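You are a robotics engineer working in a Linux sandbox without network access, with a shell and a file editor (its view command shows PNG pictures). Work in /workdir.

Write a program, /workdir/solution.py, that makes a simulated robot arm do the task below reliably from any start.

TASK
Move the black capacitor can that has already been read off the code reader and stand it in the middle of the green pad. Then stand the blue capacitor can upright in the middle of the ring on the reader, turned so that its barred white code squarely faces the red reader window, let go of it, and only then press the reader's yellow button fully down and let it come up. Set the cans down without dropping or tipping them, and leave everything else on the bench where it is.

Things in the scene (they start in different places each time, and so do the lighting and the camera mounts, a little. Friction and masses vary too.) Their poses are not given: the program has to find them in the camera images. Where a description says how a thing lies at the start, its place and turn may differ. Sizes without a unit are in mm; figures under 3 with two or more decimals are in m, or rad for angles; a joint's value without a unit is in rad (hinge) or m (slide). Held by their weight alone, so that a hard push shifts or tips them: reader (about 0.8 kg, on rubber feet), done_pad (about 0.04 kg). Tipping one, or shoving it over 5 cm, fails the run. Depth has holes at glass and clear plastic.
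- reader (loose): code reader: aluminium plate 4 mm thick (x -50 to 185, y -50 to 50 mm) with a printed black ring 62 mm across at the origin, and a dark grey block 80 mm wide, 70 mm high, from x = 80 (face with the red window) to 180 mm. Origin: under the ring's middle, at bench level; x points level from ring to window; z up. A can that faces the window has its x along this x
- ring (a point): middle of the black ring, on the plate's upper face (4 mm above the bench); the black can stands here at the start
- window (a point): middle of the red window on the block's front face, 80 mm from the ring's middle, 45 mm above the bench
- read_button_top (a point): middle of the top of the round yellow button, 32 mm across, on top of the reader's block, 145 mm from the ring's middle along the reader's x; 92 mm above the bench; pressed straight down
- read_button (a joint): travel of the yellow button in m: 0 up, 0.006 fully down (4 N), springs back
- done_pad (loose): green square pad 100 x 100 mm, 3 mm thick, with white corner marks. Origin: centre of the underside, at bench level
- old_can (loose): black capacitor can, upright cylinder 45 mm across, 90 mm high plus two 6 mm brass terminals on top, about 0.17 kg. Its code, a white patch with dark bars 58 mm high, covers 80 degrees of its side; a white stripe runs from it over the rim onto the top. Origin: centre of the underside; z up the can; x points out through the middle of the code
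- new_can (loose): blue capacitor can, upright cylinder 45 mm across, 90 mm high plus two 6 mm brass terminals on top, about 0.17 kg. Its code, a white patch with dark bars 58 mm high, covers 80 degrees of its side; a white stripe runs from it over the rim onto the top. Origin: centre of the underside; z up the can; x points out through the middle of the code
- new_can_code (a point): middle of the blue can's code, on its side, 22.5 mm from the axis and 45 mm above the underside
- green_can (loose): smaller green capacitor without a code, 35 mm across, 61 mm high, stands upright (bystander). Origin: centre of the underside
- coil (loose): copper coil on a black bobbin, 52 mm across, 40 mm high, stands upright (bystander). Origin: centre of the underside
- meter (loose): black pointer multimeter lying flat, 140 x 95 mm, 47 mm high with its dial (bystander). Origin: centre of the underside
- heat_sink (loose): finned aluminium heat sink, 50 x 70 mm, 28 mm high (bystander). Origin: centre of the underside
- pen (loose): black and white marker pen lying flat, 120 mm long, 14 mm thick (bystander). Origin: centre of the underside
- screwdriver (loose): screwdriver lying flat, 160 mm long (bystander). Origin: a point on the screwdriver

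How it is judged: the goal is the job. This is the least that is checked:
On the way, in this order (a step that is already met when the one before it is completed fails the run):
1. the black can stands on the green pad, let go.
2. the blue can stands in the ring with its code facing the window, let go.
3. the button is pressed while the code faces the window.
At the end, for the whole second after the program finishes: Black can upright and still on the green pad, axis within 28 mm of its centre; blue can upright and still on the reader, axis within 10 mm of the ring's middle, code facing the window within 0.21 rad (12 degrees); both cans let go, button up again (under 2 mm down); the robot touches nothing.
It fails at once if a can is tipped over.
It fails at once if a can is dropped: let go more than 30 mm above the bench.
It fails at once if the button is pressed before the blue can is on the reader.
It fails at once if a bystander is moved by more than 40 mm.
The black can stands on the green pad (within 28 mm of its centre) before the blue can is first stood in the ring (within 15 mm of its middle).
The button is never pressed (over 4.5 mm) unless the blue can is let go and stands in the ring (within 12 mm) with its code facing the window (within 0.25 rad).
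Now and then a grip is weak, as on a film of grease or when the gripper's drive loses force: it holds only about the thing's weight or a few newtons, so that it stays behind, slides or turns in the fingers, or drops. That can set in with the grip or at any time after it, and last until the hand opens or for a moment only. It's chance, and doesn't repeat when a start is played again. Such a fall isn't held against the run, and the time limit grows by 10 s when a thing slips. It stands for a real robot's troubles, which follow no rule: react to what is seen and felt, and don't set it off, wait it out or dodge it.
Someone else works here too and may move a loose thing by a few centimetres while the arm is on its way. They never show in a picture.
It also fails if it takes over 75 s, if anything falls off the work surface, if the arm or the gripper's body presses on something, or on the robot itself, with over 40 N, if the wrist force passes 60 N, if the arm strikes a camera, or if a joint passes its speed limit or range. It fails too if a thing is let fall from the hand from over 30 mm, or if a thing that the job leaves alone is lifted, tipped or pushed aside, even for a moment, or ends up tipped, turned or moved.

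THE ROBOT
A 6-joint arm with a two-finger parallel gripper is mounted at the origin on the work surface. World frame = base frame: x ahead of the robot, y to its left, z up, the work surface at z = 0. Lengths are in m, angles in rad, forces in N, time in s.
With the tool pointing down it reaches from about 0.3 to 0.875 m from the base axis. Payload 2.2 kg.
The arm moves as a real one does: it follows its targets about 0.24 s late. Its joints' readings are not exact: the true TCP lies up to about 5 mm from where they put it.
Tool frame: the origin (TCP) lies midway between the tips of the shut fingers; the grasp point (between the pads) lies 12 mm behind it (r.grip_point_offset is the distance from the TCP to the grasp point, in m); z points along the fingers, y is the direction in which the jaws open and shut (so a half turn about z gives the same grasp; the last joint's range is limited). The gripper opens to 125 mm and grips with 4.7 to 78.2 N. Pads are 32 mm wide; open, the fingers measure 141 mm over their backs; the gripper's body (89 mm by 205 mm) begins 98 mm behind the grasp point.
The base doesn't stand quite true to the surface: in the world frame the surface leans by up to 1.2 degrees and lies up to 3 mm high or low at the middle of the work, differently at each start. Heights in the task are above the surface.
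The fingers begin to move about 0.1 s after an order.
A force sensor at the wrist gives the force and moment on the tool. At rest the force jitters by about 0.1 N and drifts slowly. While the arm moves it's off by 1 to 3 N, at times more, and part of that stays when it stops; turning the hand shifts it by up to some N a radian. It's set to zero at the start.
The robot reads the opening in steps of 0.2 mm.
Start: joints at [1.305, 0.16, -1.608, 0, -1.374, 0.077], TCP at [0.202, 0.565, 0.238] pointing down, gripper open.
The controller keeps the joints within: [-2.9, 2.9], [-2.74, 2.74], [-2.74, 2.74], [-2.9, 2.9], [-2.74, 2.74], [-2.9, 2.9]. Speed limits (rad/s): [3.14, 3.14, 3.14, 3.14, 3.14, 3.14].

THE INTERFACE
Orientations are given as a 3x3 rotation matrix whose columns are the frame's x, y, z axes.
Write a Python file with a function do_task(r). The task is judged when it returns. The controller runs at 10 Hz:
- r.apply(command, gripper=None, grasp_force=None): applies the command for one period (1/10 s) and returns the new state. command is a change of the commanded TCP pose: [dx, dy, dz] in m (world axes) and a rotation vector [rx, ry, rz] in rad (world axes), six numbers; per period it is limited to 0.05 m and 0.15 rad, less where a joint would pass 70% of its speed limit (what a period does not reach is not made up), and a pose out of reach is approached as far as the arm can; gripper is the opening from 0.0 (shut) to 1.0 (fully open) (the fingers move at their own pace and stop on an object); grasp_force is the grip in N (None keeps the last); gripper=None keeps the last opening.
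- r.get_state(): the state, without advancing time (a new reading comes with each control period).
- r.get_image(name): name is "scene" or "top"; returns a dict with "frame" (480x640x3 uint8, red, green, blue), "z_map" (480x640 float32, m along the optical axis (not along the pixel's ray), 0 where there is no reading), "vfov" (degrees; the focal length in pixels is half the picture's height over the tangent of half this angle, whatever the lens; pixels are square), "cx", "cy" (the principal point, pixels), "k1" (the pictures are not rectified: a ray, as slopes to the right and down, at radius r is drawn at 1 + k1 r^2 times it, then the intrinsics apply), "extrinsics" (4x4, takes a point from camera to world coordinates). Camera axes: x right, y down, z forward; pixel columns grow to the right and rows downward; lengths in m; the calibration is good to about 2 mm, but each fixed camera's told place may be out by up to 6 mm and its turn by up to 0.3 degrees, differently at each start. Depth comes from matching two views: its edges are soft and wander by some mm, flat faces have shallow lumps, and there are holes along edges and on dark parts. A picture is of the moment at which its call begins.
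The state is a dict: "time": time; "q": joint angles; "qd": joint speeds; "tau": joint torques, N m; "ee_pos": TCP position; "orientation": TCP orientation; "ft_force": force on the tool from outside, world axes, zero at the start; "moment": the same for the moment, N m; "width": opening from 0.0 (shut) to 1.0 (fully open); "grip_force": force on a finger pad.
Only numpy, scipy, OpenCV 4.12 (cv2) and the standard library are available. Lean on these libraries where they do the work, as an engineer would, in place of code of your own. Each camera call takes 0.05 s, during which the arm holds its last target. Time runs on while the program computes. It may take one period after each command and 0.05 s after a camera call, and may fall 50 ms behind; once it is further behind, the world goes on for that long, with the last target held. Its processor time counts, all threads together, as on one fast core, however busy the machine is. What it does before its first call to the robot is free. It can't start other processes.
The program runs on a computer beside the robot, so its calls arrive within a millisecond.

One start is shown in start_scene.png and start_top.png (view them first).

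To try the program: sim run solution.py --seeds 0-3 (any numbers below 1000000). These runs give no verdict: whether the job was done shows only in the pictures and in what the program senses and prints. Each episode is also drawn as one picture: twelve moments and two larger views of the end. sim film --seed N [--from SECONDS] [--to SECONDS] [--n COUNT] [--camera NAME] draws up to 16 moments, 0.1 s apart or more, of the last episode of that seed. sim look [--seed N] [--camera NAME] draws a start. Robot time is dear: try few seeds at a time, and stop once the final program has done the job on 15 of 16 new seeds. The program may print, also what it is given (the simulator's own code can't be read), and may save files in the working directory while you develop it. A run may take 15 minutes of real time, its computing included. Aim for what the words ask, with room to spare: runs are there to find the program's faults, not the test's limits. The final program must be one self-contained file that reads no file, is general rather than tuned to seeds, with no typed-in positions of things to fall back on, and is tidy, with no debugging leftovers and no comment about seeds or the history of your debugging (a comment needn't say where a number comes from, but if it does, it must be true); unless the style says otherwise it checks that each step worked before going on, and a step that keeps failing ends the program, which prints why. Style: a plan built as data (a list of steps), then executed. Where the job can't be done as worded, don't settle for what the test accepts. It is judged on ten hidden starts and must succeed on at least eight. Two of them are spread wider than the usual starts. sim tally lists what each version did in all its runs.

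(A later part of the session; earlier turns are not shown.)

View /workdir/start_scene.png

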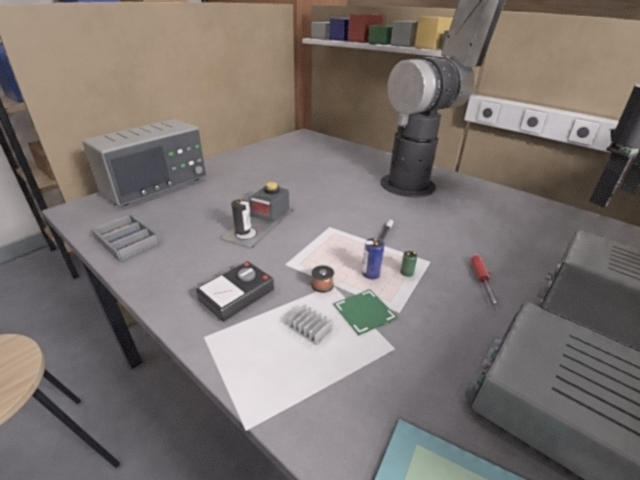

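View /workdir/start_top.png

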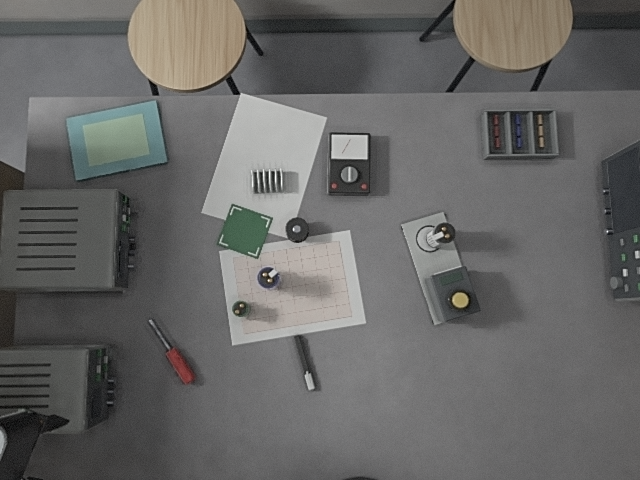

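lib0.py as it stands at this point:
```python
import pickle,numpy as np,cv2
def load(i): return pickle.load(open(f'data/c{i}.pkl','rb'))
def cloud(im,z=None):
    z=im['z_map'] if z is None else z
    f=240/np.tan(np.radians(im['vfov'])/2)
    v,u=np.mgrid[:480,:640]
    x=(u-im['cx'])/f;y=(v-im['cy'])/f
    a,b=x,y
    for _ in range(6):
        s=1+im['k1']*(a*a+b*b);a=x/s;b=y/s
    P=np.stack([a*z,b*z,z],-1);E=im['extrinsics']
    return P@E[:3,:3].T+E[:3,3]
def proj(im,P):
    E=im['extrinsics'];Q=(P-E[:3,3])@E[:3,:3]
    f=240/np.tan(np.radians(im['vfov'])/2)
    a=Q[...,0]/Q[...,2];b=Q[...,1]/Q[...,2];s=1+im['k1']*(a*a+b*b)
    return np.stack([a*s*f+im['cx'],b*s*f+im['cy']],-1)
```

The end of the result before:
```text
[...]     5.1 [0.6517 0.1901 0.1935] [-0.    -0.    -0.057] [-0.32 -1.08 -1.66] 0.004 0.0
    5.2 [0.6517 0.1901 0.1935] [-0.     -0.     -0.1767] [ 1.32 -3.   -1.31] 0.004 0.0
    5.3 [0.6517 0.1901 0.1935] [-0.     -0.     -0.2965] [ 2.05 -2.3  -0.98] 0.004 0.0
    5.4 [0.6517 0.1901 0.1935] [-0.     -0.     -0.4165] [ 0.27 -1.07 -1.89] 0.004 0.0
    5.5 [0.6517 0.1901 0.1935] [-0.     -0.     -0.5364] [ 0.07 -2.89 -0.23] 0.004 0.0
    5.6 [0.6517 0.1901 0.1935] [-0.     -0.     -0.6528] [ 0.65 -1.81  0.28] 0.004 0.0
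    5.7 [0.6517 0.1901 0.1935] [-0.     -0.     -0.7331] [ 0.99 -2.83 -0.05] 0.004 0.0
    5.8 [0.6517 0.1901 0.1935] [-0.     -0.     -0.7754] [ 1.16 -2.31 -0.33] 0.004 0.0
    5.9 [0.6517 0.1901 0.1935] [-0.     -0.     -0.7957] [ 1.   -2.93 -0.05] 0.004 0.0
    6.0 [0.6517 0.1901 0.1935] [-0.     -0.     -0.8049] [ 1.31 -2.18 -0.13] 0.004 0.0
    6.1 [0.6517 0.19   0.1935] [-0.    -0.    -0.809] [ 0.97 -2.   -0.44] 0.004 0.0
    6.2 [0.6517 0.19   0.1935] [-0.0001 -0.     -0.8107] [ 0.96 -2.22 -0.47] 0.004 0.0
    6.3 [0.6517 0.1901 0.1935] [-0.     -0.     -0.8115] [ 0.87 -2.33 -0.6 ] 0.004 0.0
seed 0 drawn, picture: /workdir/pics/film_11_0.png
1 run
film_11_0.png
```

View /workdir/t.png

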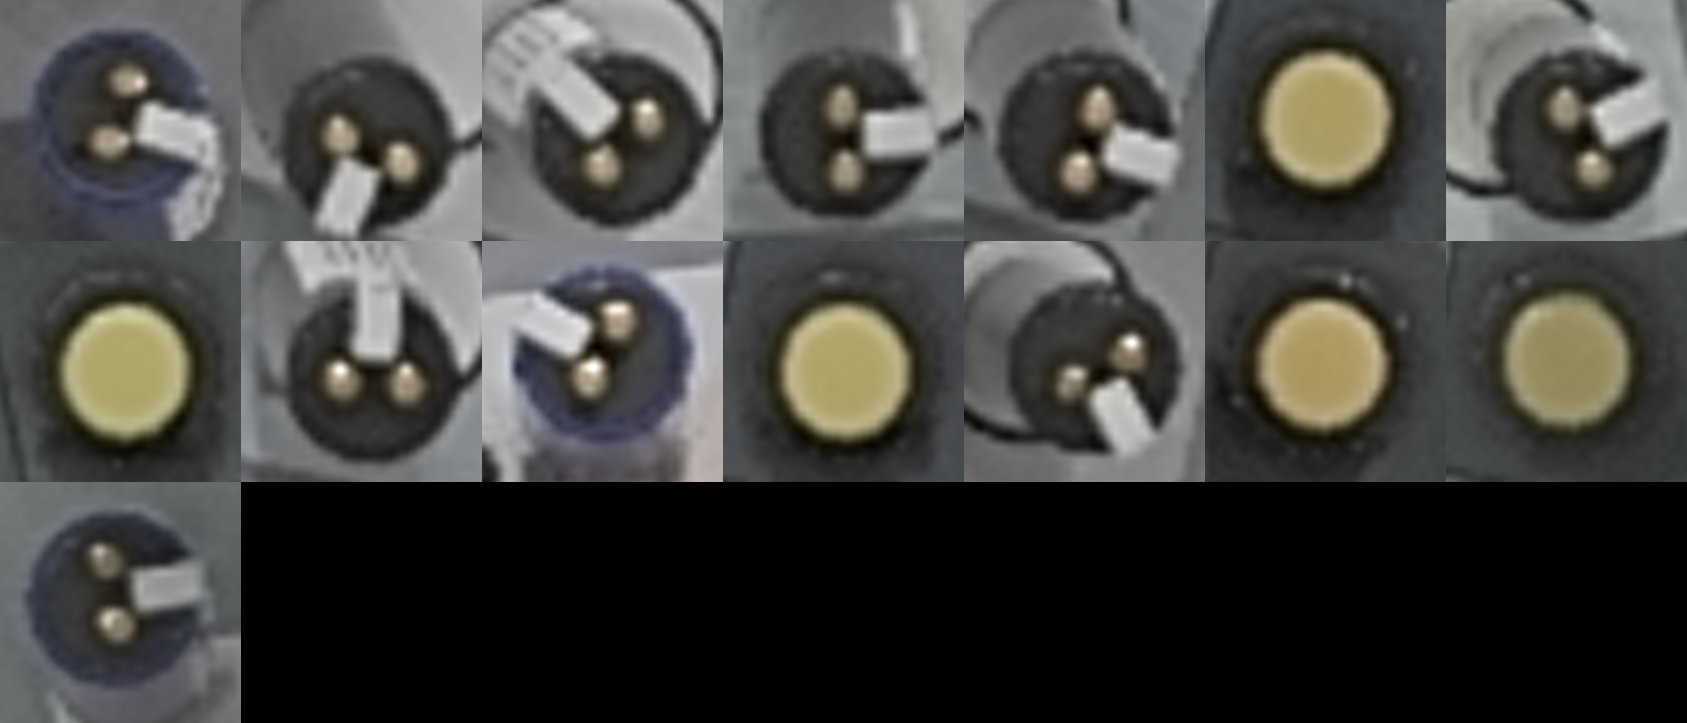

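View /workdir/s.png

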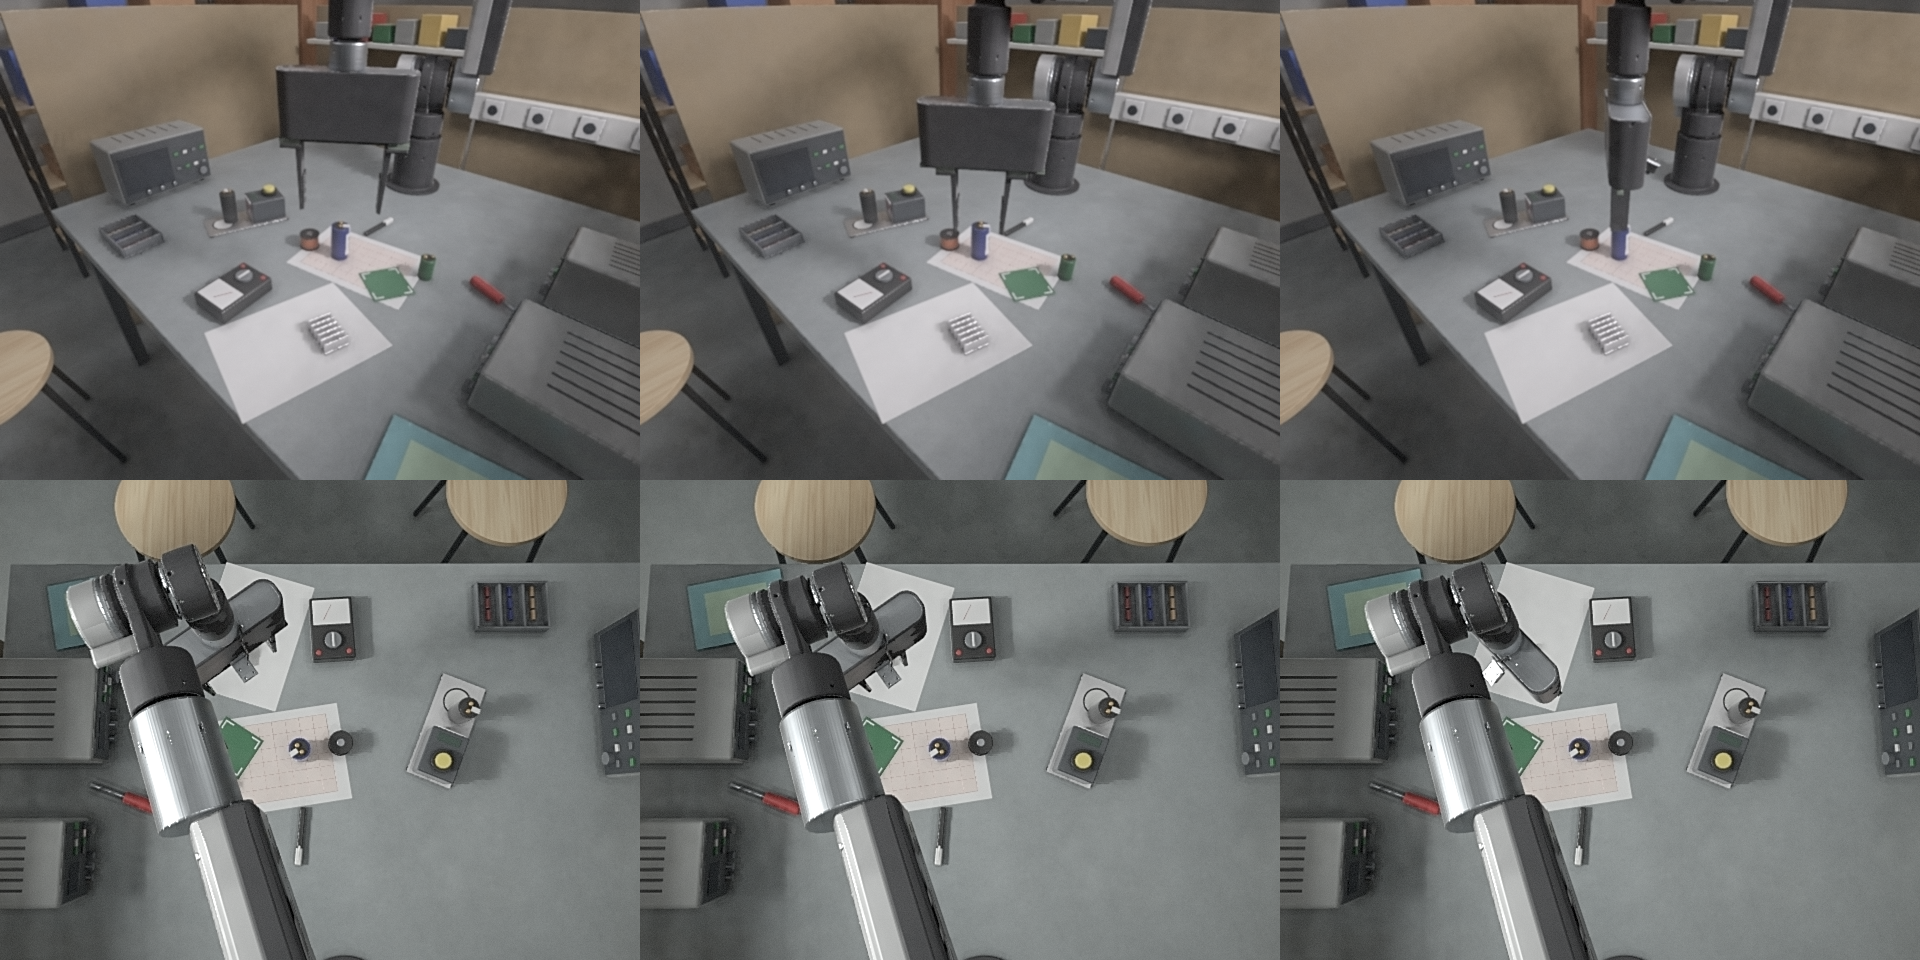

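```bash
cd /workdir; cat > p1.py <<'E'
"""Swap the capacitor can on the code reader, then press the reader's button.

The job is the list PLAN at the end of this file.  Before every step the arm parks out of
the picture and the bench is surveyed; the first step whose goal is not met is then carried out.

Positions are in the bench frame (z = 0 on the work surface) as the top camera sees it.
"""
from dataclasses import dataclass
from typing import Callable

import cv2
import numpy as np
from scipy import ndimage, optimize, special
from scipy.spatial.transform import Rotation

cv2.setNumThreads(1)

# The things (m)
CAN_RADIUS, CAN_HEIGHT = 0.0225, 0.090
STRIPE_START, STRIPE_HALF_WIDTH = 0.004, 0.005
TERMINAL_OFFSET, TERMINAL_RADIUS, TERMINAL_RISE = 0.0085, 0.004, 0.004
PLATE_HEIGHT, RING_RADIUS = 0.004, 0.030
BLOCK_FRONT, BLOCK_BACK, BLOCK_HALF_WIDTH, BLOCK_HEIGHT = 0.080, 0.180, 0.040, 0.070
BUTTON_DISTANCE, BUTTON_HEIGHT, BUTTON_RADIUS, BUTTON_TRAVEL = 0.145, 0.092, 0.016, 0.006
PAD_SIDE, PAD_HEIGHT = 0.100, 0.003

# The part of the bench that is searched, and the cell size of its height map (m)
AREA_LOW, AREA_HIGH, CELL = np.array([0.15, -0.55]), np.array([0.92, 0.60]), 0.005


class Trouble(Exception):
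    """An attempt went wrong in a way that a fresh look and another try may mend."""


def unit(angle):
    return np.array([np.cos(angle), np.sin(angle)])


def heading(vector):
    return np.arctan2(vector[1], vector[0])


def wrap(angle):
    return (angle + np.pi) % (2 * np.pi) - np.pi


def length(vectors):
    return np.linalg.norm(vectors, axis=-1)


def local(xy, origin, yaw):
    """Coordinates of points along and across the direction `yaw`, from `origin`."""
    return (xy - origin) @ unit(yaw), (xy - origin) @ unit(yaw + np.pi / 2)


def at_height(xy, z):
    xy = np.asarray(xy, float)
    return np.concatenate([xy, np.full(xy.shape[:-1] + (1,), z)], axis=-1)


def in_area(points):
    x, y = points[..., 0], points[..., 1]
    return (x > AREA_LOW[0]) & (x < AREA_HIGH[0]) & (y > AREA_LOW[1]) & (y < AREA_HIGH[1])


def blobs(mask, min_pixels):
    """Row and column indices of each connected region of the mask."""
    labels, _ = ndimage.label(mask)
    for number, box in enumerate(ndimage.find_objects(labels), 1):
        rows, columns = np.nonzero(labels[box] == number)
        if len(rows) >= min_pixels:
            yield rows + box[0].start, columns + box[1].start


# ---------------------------------------------------------------- cameras

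def bench_frame(plane):
    """Rotation and origin of the bench frame, given the plane z = a x + b y + c."""
    normal = np.array([-plane[0], -plane[1], 1.0])
    lean = Rotation.align_vectors([normal / length(normal)], [[0, 0, 1]])[0]
    return lean.as_matrix(), np.array([0, 0, plane[2]])


@dataclass
class Picture:
    colour: np.ndarray
    depth: np.ndarray   # NaN where there is no reading
    points: np.ndarray  # per pixel, in the bench frame


class Camera:
    """A fixed camera, levelled on the bench surface that it sees."""

    def __init__(self, robot, name):
        self.robot, self.name = robot, name
        image = robot.get_image(name)
        rows, columns = image["z_map"].shape
        focal = rows / 2 / np.tan(np.radians(image["vfov"]) / 2)
        self.matrix = np.array([[focal, 0, image["cx"]], [0, focal, image["cy"]], [0, 0, 1]])
        self.distortion = np.array([image["k1"], 0, 0, 0])
        pixels = np.stack(np.meshgrid(np.arange(columns), np.arange(rows)), -1).astype(np.float32)
        slopes = cv2.undistortPoints(pixels.reshape(-1, 1, 2), self.matrix, self.distortion)
        rotation, position = image["extrinsics"][:3, :3], image["extrinsics"][:3, 3]
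        rays = at_height(slopes.reshape(rows, columns, 2), 1.0) @ rotation.T
        self.plane = self._fit_plane(position + rays[::4, ::4] * image["z_map"][::4, ::4, None])
        lean, origin = bench_frame(self.plane)
        self.rotation, self.position = lean.T @ rotation, lean.T @ (position - origin)
        self.rays = (rays @ lean).astype(np.float32)

    @staticmethod
    def _fit_plane(points):
        points = points[in_area(points) & (abs(points[..., 2]) < 0.025)]
        terms = at_height(points[:, :2], 1.0)
        keep = np.ones(len(points), bool)
        for _ in range(6):
            plane = np.linalg.lstsq(terms[keep], points[keep, 2], rcond=None)[0]
            misfit = abs(points[:, 2] - terms @ plane)
            keep = misfit < 3.5 * np.median(misfit)
        return plane

    def take(self, frames=1):
        images = [self.robot.get_image(self.name) for _ in range(frames)]
        colour = sum(image["frame"].astype(np.float32) for image in images) / frames
        readings = sum((image["z_map"] > 0).astype(np.float32) for image in images)
        depth = sum(image["z_map"] for image in images) / np.where(readings > 0, readings, np.nan)
        return Picture(colour, depth, self.position.astype(np.float32) + self.rays * depth[..., None])

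    def hit(self, pixels, z):
        """Where the rays of these pixels meet the level z."""
        rays = self.rays[pixels]
        return self.position[:2] + rays[..., :2] * (z - self.position[2]) / rays[..., 2:]

    def project(self, points):
        seen = (points - self.position) @ self.rotation
        slopes = seen[..., :2] / seen[..., 2:]
        slopes = slopes * (1 + self.distortion[0] * (slopes ** 2).sum(-1, keepdims=True))
        return slopes * self.matrix[0, 0] + self.matrix[:2, 2]

    def sample(self, image, xy, z):
        """The image's values at a two-dimensional array of places on the level z."""
        pixels = self.project(at_height(xy, z)).astype(np.float32)
        return cv2.remap(image, pixels, None, cv2.INTER_LINEAR)


# ---------------------------------------------------------------- finding things

@dataclass
class Pose:
    xy: np.ndarray
    z: float  # a can's underside, or the face on which a can is to stand
    yaw: float = 0.0


def grid(centre, half, step):
    ticks = np.arange(-half, half + step / 2, step)
    return centre + np.stack(np.meshgrid(ticks, ticks), -1)


def lid_marks(on_lid, on_terminals, centre, yaw):
    """Softened masks of the stripe and of the terminals on a can's top."""
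    blur = 0.0006
    along, across = local(on_lid, centre, yaw)
    stripe = special.expit((along - STRIPE_START) / blur) * special.expit((STRIPE_HALF_WIDTH - abs(across)) / blur)
    along, across = local(on_terminals, centre, yaw)
    return stripe, special.expit((TERMINAL_RADIUS - np.hypot(along, abs(across) - TERMINAL_OFFSET)) / blur)


def fit_lid(camera, grey, guess, z):
    """Centre, yaw and quality (0 to 1) of the stripe-and-terminals pattern near `guess`."""
    lid_radius = 0.0185
    places, lid = grid(guess, 0.028, 0.001), grid(np.zeros(2), 0.019, 0.001)
    patch = camera.sample(grey, places, z)
    disc = (length(lid) < lid_radius).astype(np.float32)
    matches = []
    for yaw in np.radians(np.arange(0, 360, 15)):
        stripe, terminals = lid_marks(lid, lid, np.zeros(2), yaw)
        template = (stripe + 0.7 * terminals).astype(np.float32)
        scores = cv2.matchTemplate(patch, template, cv2.TM_CCOEFF_NORMED, mask=disc)
        _, score, _, (column, row) = cv2.minMaxLoc(np.nan_to_num(scores, posinf=0))
        matches.append((score, *places[row + len(lid) // 2, column + len(lid) // 2], yaw))
    start = np.array(max(matches)[1:])

    column, row = camera.project(at_height(start[:2], z)).astype(int)
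    window = np.s_[max(row - 15, 0):row + 16, max(column - 15, 0):column + 16]
    inside = length(camera.hit(window, z) - start[:2]) < lid_radius
    on_lid, on_terminals = camera.hit(window, z)[inside], camera.hit(window, z + TERMINAL_RISE)[inside]
    values = grey[window][inside]

    def misfit(pose):
        terms = np.column_stack([*lid_marks(on_lid, on_terminals, pose[:2], pose[2]), np.ones(len(values))])
        return terms @ np.linalg.lstsq(terms, values, rcond=None)[0] - values

    fit = optimize.least_squares(misfit, start, x_scale=[0.001, 0.001, 0.1], max_nfev=15)
    return fit.x[:2], wrap(fit.x[2]), 1 - fit.fun.var() / values.var()


def find_cans(camera, picture, support):
    """The standing cans by colour; `support` gives the height of what lies under a place."""
    grey, height = picture.colour.mean(-1), picture.points[..., 2]
    tall = in_area(picture.points) & (abs(height - CAN_HEIGHT - 0.006) < 0.016)
    tall = cv2.morphologyEx(tall.astype(np.uint8), cv2.MORPH_CLOSE, np.ones((3, 3)))
    cans = {}
    for pixels in blobs(tall, 60):
        places = camera.hit(pixels, CAN_HEIGHT)
        guess = places.mean(0)
        if length(places - guess).max() > 2 * CAN_RADIUS:
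            continue
        z = support(guess)
        xy, yaw, quality = fit_lid(camera, grey, guess, z + CAN_HEIGHT)
        rim = xy + 0.020 * unit(yaw + np.linspace(0.6, 2 * np.pi - 0.6, 40)).T
        red, green, blue = np.median(camera.sample(picture.colour, rim[None], z + CAN_HEIGHT)[0], axis=0)
        DBG('can',xy.round(4),round(np.degrees(yaw),1),round(quality,2),round(2*blue/(red+green),2),len(places))
        if quality > 0.65:
            cans["blue can" if blue > 1.2 * (red + green) / 2 else "black can"] = Pose(xy, z, yaw)
    return cans


def find_button(camera, picture):
    red, green, blue = np.moveaxis(picture.colour, -1, 0)
    yellow = (np.minimum(red, green) > 1.25 * blue + 5) & in_area(picture.points)
    yellow &= abs(picture.points[..., 2] - BUTTON_HEIGHT) < 0.02
    for pixels in blobs(yellow, 80):
        places = camera.hit(pixels, BUTTON_HEIGHT).astype(np.float32)
        centre, radius = cv2.minEnclosingCircle(places * 1000)
        DBG('button',len(places),radius)
        if abs(radius / 1000 - BUTTON_RADIUS) < 0.005:
            return Pose((places.mean(0) + np.array(centre) / 1000) / 2, BUTTON_HEIGHT)
    raise Trouble("the yellow button is not to be seen")


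def find_ring(camera, picture, button):
    """The block's outline gives the reader's direction roughly, the printed ring exactly."""
    points = picture.points[abs(picture.points[..., 2] - BLOCK_HEIGHT) < 0.012][:, :2]
    points = points[length(points - button.xy) < 0.085]

    def on_block(yaw):
        along, across = local(points, button.xy - BUTTON_DISTANCE * unit(yaw), yaw)
        return np.sum((along > BLOCK_FRONT) & (along < BLOCK_BACK) & (abs(across) < BLOCK_HALF_WIDTH))

    rough = max(np.radians(np.arange(0, 360, 2)), key=on_block)
    grey = picture.colour.mean(-1)
    spokes = unit(np.linspace(0, 2 * np.pi, 48, endpoint=False)).T

    def darkest_circle(centres):
        inner, line, outer = (camera.sample(grey, centres[:, None] + (RING_RADIUS + step) * spokes, PLATE_HEIGHT)
                              for step in (-0.004, 0, 0.004))
        contrast = np.clip(1 - line / (np.minimum(inner, outer) + 10), 0, 1).mean(1)
        return centres[contrast.argmax()], contrast.max()

    centres = grid(button.xy - BUTTON_DISTANCE * unit(rough), 0.024, 0.0015).reshape(-1, 2)
    xy, _ = darkest_circle(centres[abs(length(centres - button.xy) - BUTTON_DISTANCE) < 0.004])
    xy, contrast = darkest_circle(grid(xy, 0.002, 0.0004).reshape(-1, 2))
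    DBG('ring',xy.round(4),round(contrast,2),round(length(xy-button.xy),4),np.degrees([rough,heading(button.xy - xy)%(2*np.pi)]).round(1))
    if contrast < 0.15:
        raise Trouble("the reader's ring is not to be seen")
    return Pose(xy, PLATE_HEIGHT, heading(button.xy - xy))


def is_green(colour):
    return colour[..., 1] > 1.15 * np.maximum(colour[..., 0], colour[..., 2]) + 2


def find_pad(camera, picture):
    green = is_green(cv2.blur(picture.colour, (3, 3))) & in_area(picture.points) & (picture.points[..., 2] < 0.02)
    for pixels in blobs(green, 400):
        centre, sides, degrees = cv2.minAreaRect(camera.hit(pixels, PAD_HEIGHT).astype(np.float32) * 1000)
        DBG('pad',len(pixels[0]),np.round(centre,1),np.round(sides,1))
        if np.allclose(np.array(sides) / 1000, PAD_SIDE, atol=0.012):
            return Pose(np.array(centre) / 1000, PAD_HEIGHT, np.radians(degrees))
    raise Trouble("the green pad is not to be seen")


def find_things(camera, picture):
    button = find_button(camera, picture)
    ring, pad = find_ring(camera, picture, button), find_pad(camera, picture)

    def support(xy):
        return next((seat.z for seat in (ring, pad) if length(xy - seat.xy) < 0.06), 0.0)

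    return {"button": button, "ring": ring, "pad": pad, **find_cans(camera, picture, support)}


def can_axis(picture, can):
    """Where a slanting view puts a standing can's axis, or None if it sees too little of it."""
    points = picture.points[abs(picture.points[..., 2] - can.z - 0.05) < 0.028][:, :2]
    points = points[length(points - can.xy) < CAN_RADIUS + 0.022]
    if len(points) < 80:
        return None
    return optimize.least_squares(lambda xy: length(points - xy) - CAN_RADIUS, can.xy,
                                  loss="cauchy", f_scale=0.002).x
E
cat > tp.py <<'E'
import p1,time,glob
from lib0 import *
p1.DBG=lambda *a:print('    ',*a)
class R:
    def __init__(s,d): s.d=d;s.n=0
    def get_image(s,n): s.n+=1;return s.d[n][s.n%4]
T=[]
for i in range(10):
    r=R(load(i));t=time.process_time()
    top=p1.Camera(r,'top');sc=p1.Camera(r,'scene');t1=time.process_time()
    pic=top.take(2);t2=time.process_time();th=p1.find_things(top,pic);t3=time.process_time()
    ps=sc.take(2)
    print(i,np.round([t1-t,t2-t1,t3-t2],2),list(th),[((p1.can_axis(ps,th[k])-th[k].xy)*1e3).round(1) for k in('black can','blue can')], 'ring-can',((th['ring'].xy-th['black can'].xy)*1e3).round(1))
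    im=cv2.resize(pic.colour.astype('u1'),None,fx=2,fy=2,interpolation=cv2.INTER_CUBIC)
    for k,p in th.items():
        z=p.z+(.09 if 'can' in k else 0);rad={'ring':.03,'pad':.05,'button':.016}.get(k,.0225)
        f=lambda xy:(top.project(p1.at_height(xy,z))*2+.5).round().astype(int)
        for q in f(p.xy+rad*p1.unit(np.linspace(0,6.28,16)).T): im[q[1],q[0]]=(255,0,0)
        cv2.line(im,tuple(f(p.xy)),tuple(f(p.xy+.04*p1.unit(p.yaw))),(255,0,0))
    T.append(im[340:800,300:1000])
    P=pic.points; m=(P[...,2]>.1)&p1.in_area(P); print('   tall: max',np.nanmax(P[m][:,2]).round(3),'min y left',P[m&(P[...,1]>.35)][:,1].min().round(3), np.nanmedian(P[m&(P[...,1]>.35)&(P[...,0]>.4)][:,2]))
cv2.imwrite('t.png',np.vstack([np.hstack(T[k*3:k*3+3]) for k in range(3)])[...,::-1])
E
OMP_NUM_THREADS=1 python3 tp.py
```

View /workdir/t.png

```text
     button 286 19.767147064208984
     ring [ 0.5941 -0.0416] 0.33 0.1445 [200.  199.9]
     pad 1578 [488.1 366. ] [95.3 94.8]
     can [ 0.5886 -0.0557] -70.3 0.88 0.98 295
     can [ 0.4539 -0.096 ] 43.1 0.28 0.94 311
     can [0.3385 0.3147] -18.2 0.92 1.23 344
0 [0.09 0.01 0.16] ['button', 'ring', 'pad', 'black can', 'blue can'] [array([  3.8, -11.6]), array([  2.8, -10.2])] ring-can [ 5.5 14.1]
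   tall: max 0.424 min y left 0.506 0.10102129
     button 295 20.17674446105957
     ring [ 0.6298 -0.254 ] 0.36 0.1455 [156. 157.]
     pad 1615 [533.2 238.2] [94.5 94.2]
     can [ 0.6028 -0.2534] -111.9 0.9 0.99 341
     can [0.5221 0.0918] 124.8 0.93 1.22 249
     can [ 0.4796 -0.1924] 14.1 0.46 1.03 338
1 [0.08 0.01 0.15] ['button', 'ring', 'pad', 'black can', 'blue can'] [array([-11.3,  -3.9]), array([-10.8,  -6.3])] ring-can [27.1 -0.6]
   tall: max 0.375 min y left 0.503 0.100860834
     button 260 19.796899795532227
     ring [ 0.6606 -0.1384] 0.46 0.1463 [172.  169.8]
     pad 1625 [443.5 245.5] [95.2 95.2]
     can [ 0.658  -0.1436] 144.2 0.88 1.04 289
     can [0.6066 0.1342] -15.2 0.89 1.26 255
     can [ 0.501  -0.1106] 24.4 0.47 1.04 299
2 [0.08 0.01 0.15] ['button', 'ring', 'pad', 'black can', 'blue can'] [array([ 2., -1.]), array([ 1.9, -4.3])] ring-can [2.6 5.3]
   tall: max 0.394 min y left 0.504 0.10115206
     button 262 19.646825790405273
     ring [ 0.6678 -0.1213] 0.3 0.1458 [162.  160.2]
     pad 1487 [556.  283.1] [94.4 94.5]
     can [ 0.6502 -0.1202] 137.0 0.93 1.01 313
     can [ 0.5287 -0.0899] 105.0 0.5 1.04 300
     can [0.4005 0.3317] -70.8 0.84 1.22 241
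3 [0.06 0.01 0.17] ['button', 'ring', 'pad', 'black can', 'blue can'] [array([ 1.1, -1.2]), array([-1.9, -2.7])] ring-can [17.7 -1.2]
   tall: max 0.428 min y left 0.501 0.10070169
     button 307 19.905786514282227
     ring [ 0.4655 -0.2389] 0.37 0.1433 [186.  183.1]
     pad 1456 [618.1 250. ] [92.4 93.9]
     can [ 0.4502 -0.2386] 3.0 0.91 1.01 354
     can [0.4104 0.1725] 128.6 0.9 1.24 289
     can [ 0.3382 -0.2412] 168.8 0.41 1.04 347
4 [0.07 0.01 0.16] ['button', 'ring', 'pad', 'black can', 'blue can'] [array([1.3, 1.8]), array([0.1, 3.1])] ring-can [15.3 -0.3]
   tall: max 0.44 min y left 0.493 0.10111874
     button 268 19.54571533203125
     ring [ 0.5476 -0.1562] 0.41 0.1462 [162.  161.1]
     pad 1397 [606.2 386.9] [90.6 91.3]
     can [ 0.5559 -0.1665] -19.3 0.9 1.02 324
     can [0.5367 0.2202] -74.2 0.88 1.19 288
     can [ 0.4042 -0.1139] 44.4 0.28 0.99 374
Traceback (most recent call last):
  File "/workdir/tp.py", line 13, in <module>
    print(i,np.round([t1-t,t2-t1,t3-t2],2),list(th),[((p1.can_axis(ps,th[k])-th[k].xy)*1e3).round(1) for k in('black can','blue can')], 'ring-can',((th['ring'].xy-th['black can'].xy)*1e3).round(1))
                                                                      ~~^^^
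KeyError: 'blue can'
```

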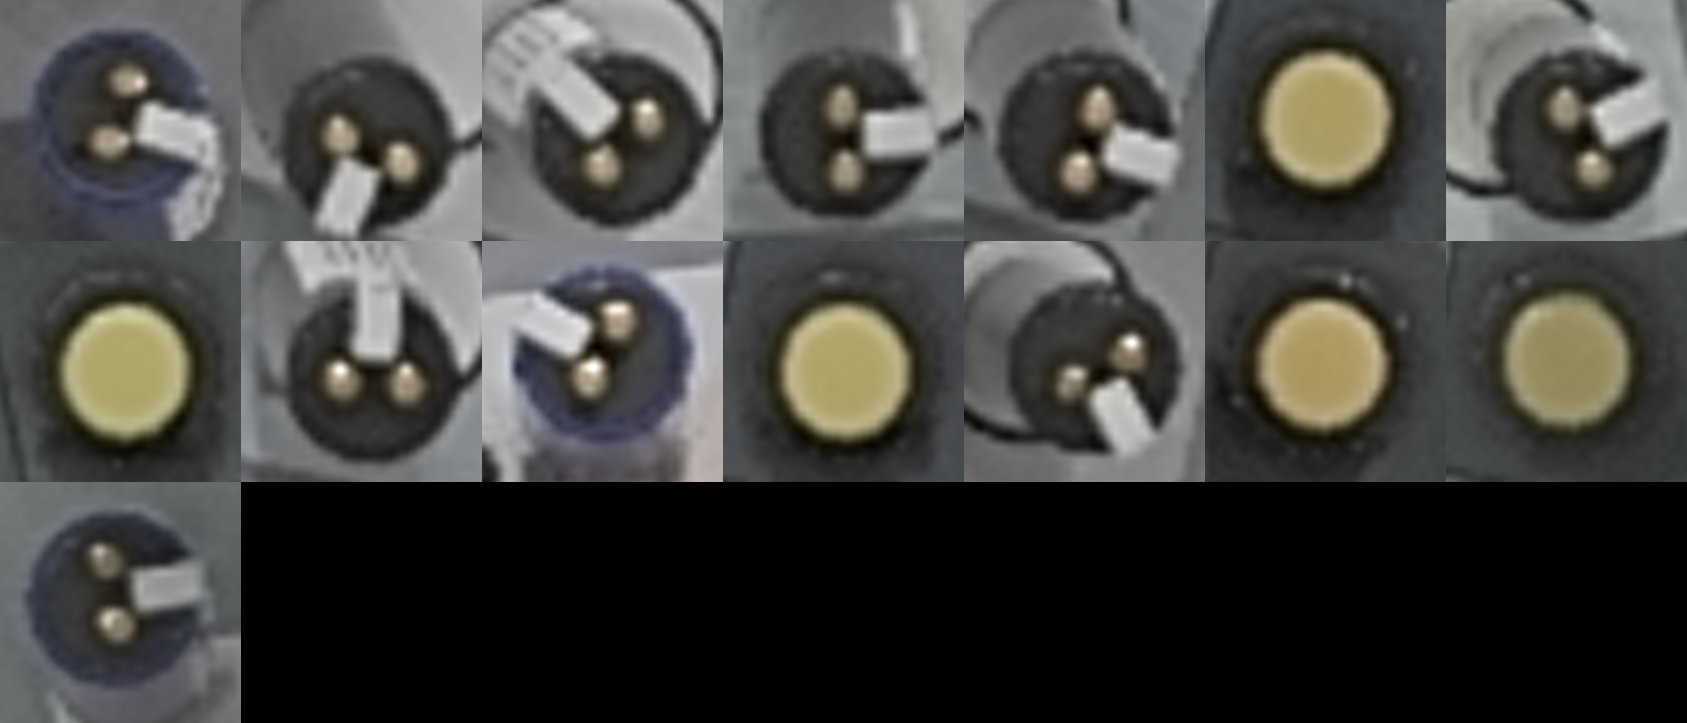

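```bash
cd /workdir; python3 - <<'E'
s=open('p1.py').read()
s=s.replace('''        red, green, blue = np.median(camera.sample(picture.colour, rim[None], z + CAN_HEIGHT)[0], axis=0)
        DBG('can',xy.round(4),round(np.degrees(yaw),1),round(quality,2),round(2*blue/(red+green),2),len(places))
        if quality > 0.65:
            cans["blue can" if blue > 1.2 * (red + green) / 2 else "black can"] = Pose(xy, z, yaw)
    return cans
''','''        red, green, blue = np.median(camera.sample(picture.colour, rim[None], z + CAN_HEIGHT)[0], axis=0)
        DBG('can',xy.round(4),round(np.degrees(yaw),1),round(quality,2),round(2*blue/(red+green),2),len(places))
        if quality > 0.65:
            cans.append((2 * blue / (red + green), Pose(xy, z, yaw)))
    cans.sort(key=lambda can: can[0])
    if len(cans) == 2:
        return {"black can": cans[0][1], "blue can": cans[1][1]}
    return {"blue can" if blueness > 1.12 else "black can": pose for blueness, pose in cans}
''').replace("    cans = {}\n","    cans = []\n")
s=s.replace('''    for pixels in blobs(yellow, 80):
        places = camera.hit(pixels, BUTTON_HEIGHT).astype(np.float32)
        centre, radius = cv2.minEnclosingCircle(places * 1000)
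        DBG('button',len(places),radius)
        if abs(radius / 1000 - BUTTON_RADIUS) < 0.005:
            return Pose((places.mean(0) + np.array(centre) / 1000) / 2, BUTTON_HEIGHT)
''','''    for pixels in blobs(yellow, 80):
        places = camera.hit(pixels, BUTTON_HEIGHT)[red[pixels] > 0.6 * np.percentile(red[pixels], 75)]
        centre, radius = cv2.minEnclosingCircle(places.astype(np.float32) * 1000)
        DBG('button',len(places),radius,np.round(centre-places.mean(0)*1000,1))
        if abs(radius / 1000 - BUTTON_RADIUS) < 0.005:
            return Pose(np.array(centre) / 1000, BUTTON_HEIGHT)
''')
s=s.replace("colour[..., 1] > 1.15 * np.maximum(colour[..., 0], colour[..., 2]) + 2","colour[..., 1] > 1.16 * (colour[..., 0] + colour[..., 2]) / 2 + 2")
s=s.replace("np.round(sides,1))","np.round(sides,1),np.median(picture.colour[pixels],axis=0))")
open('p1.py','w').write(s)
E
OMP_NUM_THREADS=1 python3 tp.py | grep -v tall
```

View /workdir/t.png

```text
     button 185 16.068330764770508 [0.7 0.3]
     ring [ 0.5943 -0.0417] 0.33 0.1437 [200.  199.9]
     pad 1657 [488.2 365.9] [97.2 97.2] [ 76.  107.   85.5]
     can [ 0.5886 -0.0557] -70.3 0.88 0.98 295
     can [ 0.4539 -0.096 ] 43.1 0.28 0.94 311
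     can [0.3385 0.3147] -18.2 0.92 1.23 344
0 [0.09 0.01 0.16] ['button', 'ring', 'pad', 'black can', 'blue can'] [array([  3.8, -11.6]), array([  2.8, -10.2])] ring-can [ 5.7 14.1]
     button 200 16.709383010864258 [0.3 0.2]
     ring [ 0.6296 -0.254 ] 0.36 0.1454 [156.  156.7]
     pad 1664 [533.3 238.7] [95.5 94.9] [ 76.  109.   86.5]
     can [ 0.6028 -0.2534] -111.9 0.9 0.99 341
     can [0.5221 0.0918] 124.8 0.93 1.22 249
     can [ 0.4796 -0.1924] 14.1 0.46 1.03 338
1 [0.08 0.01 0.18] ['button', 'ring', 'pad', 'black can', 'blue can'] [array([-11.3,  -3.9]), array([-10.8,  -6.3])] ring-can [26.8 -0.6]
     button 170 16.05820655822754 [0.6 0.8]
     ring [ 0.6606 -0.1382] 0.46 0.146 [172.  169.7]
     pad 1696 [443.4 246.5] [97.  96.4] [65.5 95.5 75.5]
     can [ 0.658  -0.1436] 144.2 0.88 1.04 289
     can [0.6066 0.1342] -15.2 0.89 1.26 255
     can [ 0.501  -0.1106] 24.4 0.47 1.04 299
2 [0.09 0.01 0.15] ['button', 'ring', 'pad', 'black can', 'blue can'] [array([ 2., -1.]), array([ 1.9, -4.3])] ring-can [2.6 5.4]
     button 174 16.290664672851562 [0.4 0.2]
     ring [ 0.6676 -0.1215] 0.3 0.1457 [162.  159.9]
     pad 1551 [556.2 283.9] [96.  96.7] [68.5 96.5 77. ]
     can [ 0.6502 -0.1202] 137.0 0.93 1.01 313
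     can [ 0.5287 -0.0899] 105.0 0.5 1.04 300
     can [0.4005 0.3317] -70.8 0.84 1.22 241
3 [0.06 0.01 0.15] ['button', 'ring', 'pad', 'black can', 'blue can'] [array([ 1.1, -1.2]), array([-1.9, -2.7])] ring-can [17.5 -1.3]
     button 213 17.013561248779297 [-0.2  0.3]
     ring [ 0.4655 -0.2392] 0.37 0.1433 [184.  182.7]
     pad 1520 [619.1 250.1] [94.6 93.7] [ 73. 103.  82.]
     can [ 0.4502 -0.2386] 3.0 0.91 1.01 354
     can [0.4104 0.1725] 128.6 0.9 1.24 289
     can [ 0.3382 -0.2412] 168.8 0.41 1.04 347
4 [0.07 0.01 0.15] ['button', 'ring', 'pad', 'black can', 'blue can'] [array([1.3, 1.8]), array([0.1, 3.1])] ring-can [15.3 -0.6]
     button 179 16.345829010009766 [-0.1  0. ]
     ring [ 0.5475 -0.1564] 0.41 0.1465 [162.  160.8]
     pad 1550 [605.9 387.2] [95.7 96.2] [63. 86. 71.]
     can [ 0.5559 -0.1665] -19.3 0.9 1.02 324
     can [0.5367 0.2202] -74.2 0.88 1.19 288
     can [ 0.4042 -0.1139] 44.4 0.28 0.99 374
5 [0.08 0.01 0.16] ['button', 'ring', 'pad', 'black can', 'blue can'] [array([-10.8,  -1.5]), array([-11.3,  -0.3])] ring-can [-8.3 10. ]
     button 199 16.2464656829834 [-0.1  0.1]
     ring [ 0.5166 -0.0451] 0.39 0.1462 [194.  192.7]
     pad 1662 [500.  222.7] [96.1 96.1] [68.5 98.5 77.5]
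     can [ 0.5297 -0.048 ] 24.5 0.9 0.99 335
     can [0.4737 0.1058] 89.0 0.93 1.23 277
     can [ 0.3575 -0.073 ] 14.7 0.42 1.03 373
6 [0.07 0.01 0.15] ['button', 'ring', 'pad', 'black can', 'blue can'] [array([ 2. , -1.2]), array([ 1.7, -0.7])] ring-can [-13.1   2.9]
     button 205 16.332975387573242 [-0.5  0.2]
     ring [ 0.5581 -0.2065] 0.36 0.1453 [168.  166.8]
     pad 1530 [631.5 338.7] [92.7 95.7] [ 74.5 104.   84.5]
     can [ 0.543  -0.2038] 84.7 0.92 1.03 372
     can [0.4121 0.2438] 154.8 0.86 1.28 303
     can [ 0.3994 -0.1706] 16.1 0.46 1.01 422
7 [0.07 0.01 0.15] ['button', 'ring', 'pad', 'black can', 'blue can'] [array([-4.7,  5.6]), array([-2.1,  2.2])] ring-can [15.1 -2.7]
     button 165 15.846614837646484 [0.8 0.3]
     ring [ 0.6354 -0.024 ] 0.38 0.1458 [166.  165.5]
     pad 1586 [524.3 381.1] [95.6 96.2] [ 80.5 108.5  88. ]
     can [ 0.6358 -0.0257] -64.2 0.85 0.98 302
     can [0.4891 0.0075] 46.7 0.29 0.94 349
     can [0.4038 0.1757] 110.2 0.92 1.24 248
8 [0.07 0.01 0.16] ['button', 'ring', 'pad', 'black can', 'blue can'] [array([-10.2,  -1.8]), array([-11.5,  -0.6])] ring-can [-0.4  1.6]
     button 156 15.901092529296875 [1.3 1.1]
     ring [ 0.6221 -0.2077] 0.36 0.1445 [168.  166.9]
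     pad 1569 [545.9 282.3] [94.6 93.3] [73.5 98.5 81.5]
     can [ 0.6272 -0.2084] -147.7 0.89 1.01 299
     can [ 0.4974 -0.1753] 163.0 0.44 1.03 351
     can [0.3938 0.2702] 8.1 0.83 1.2 319
9 [0.07 0.01 0.16] ['button', 'ring', 'pad', 'black can', 'blue can'] [array([6.9, 2.1]), array([6.4, 1. ])] ring-can [-5.   0.7]
```

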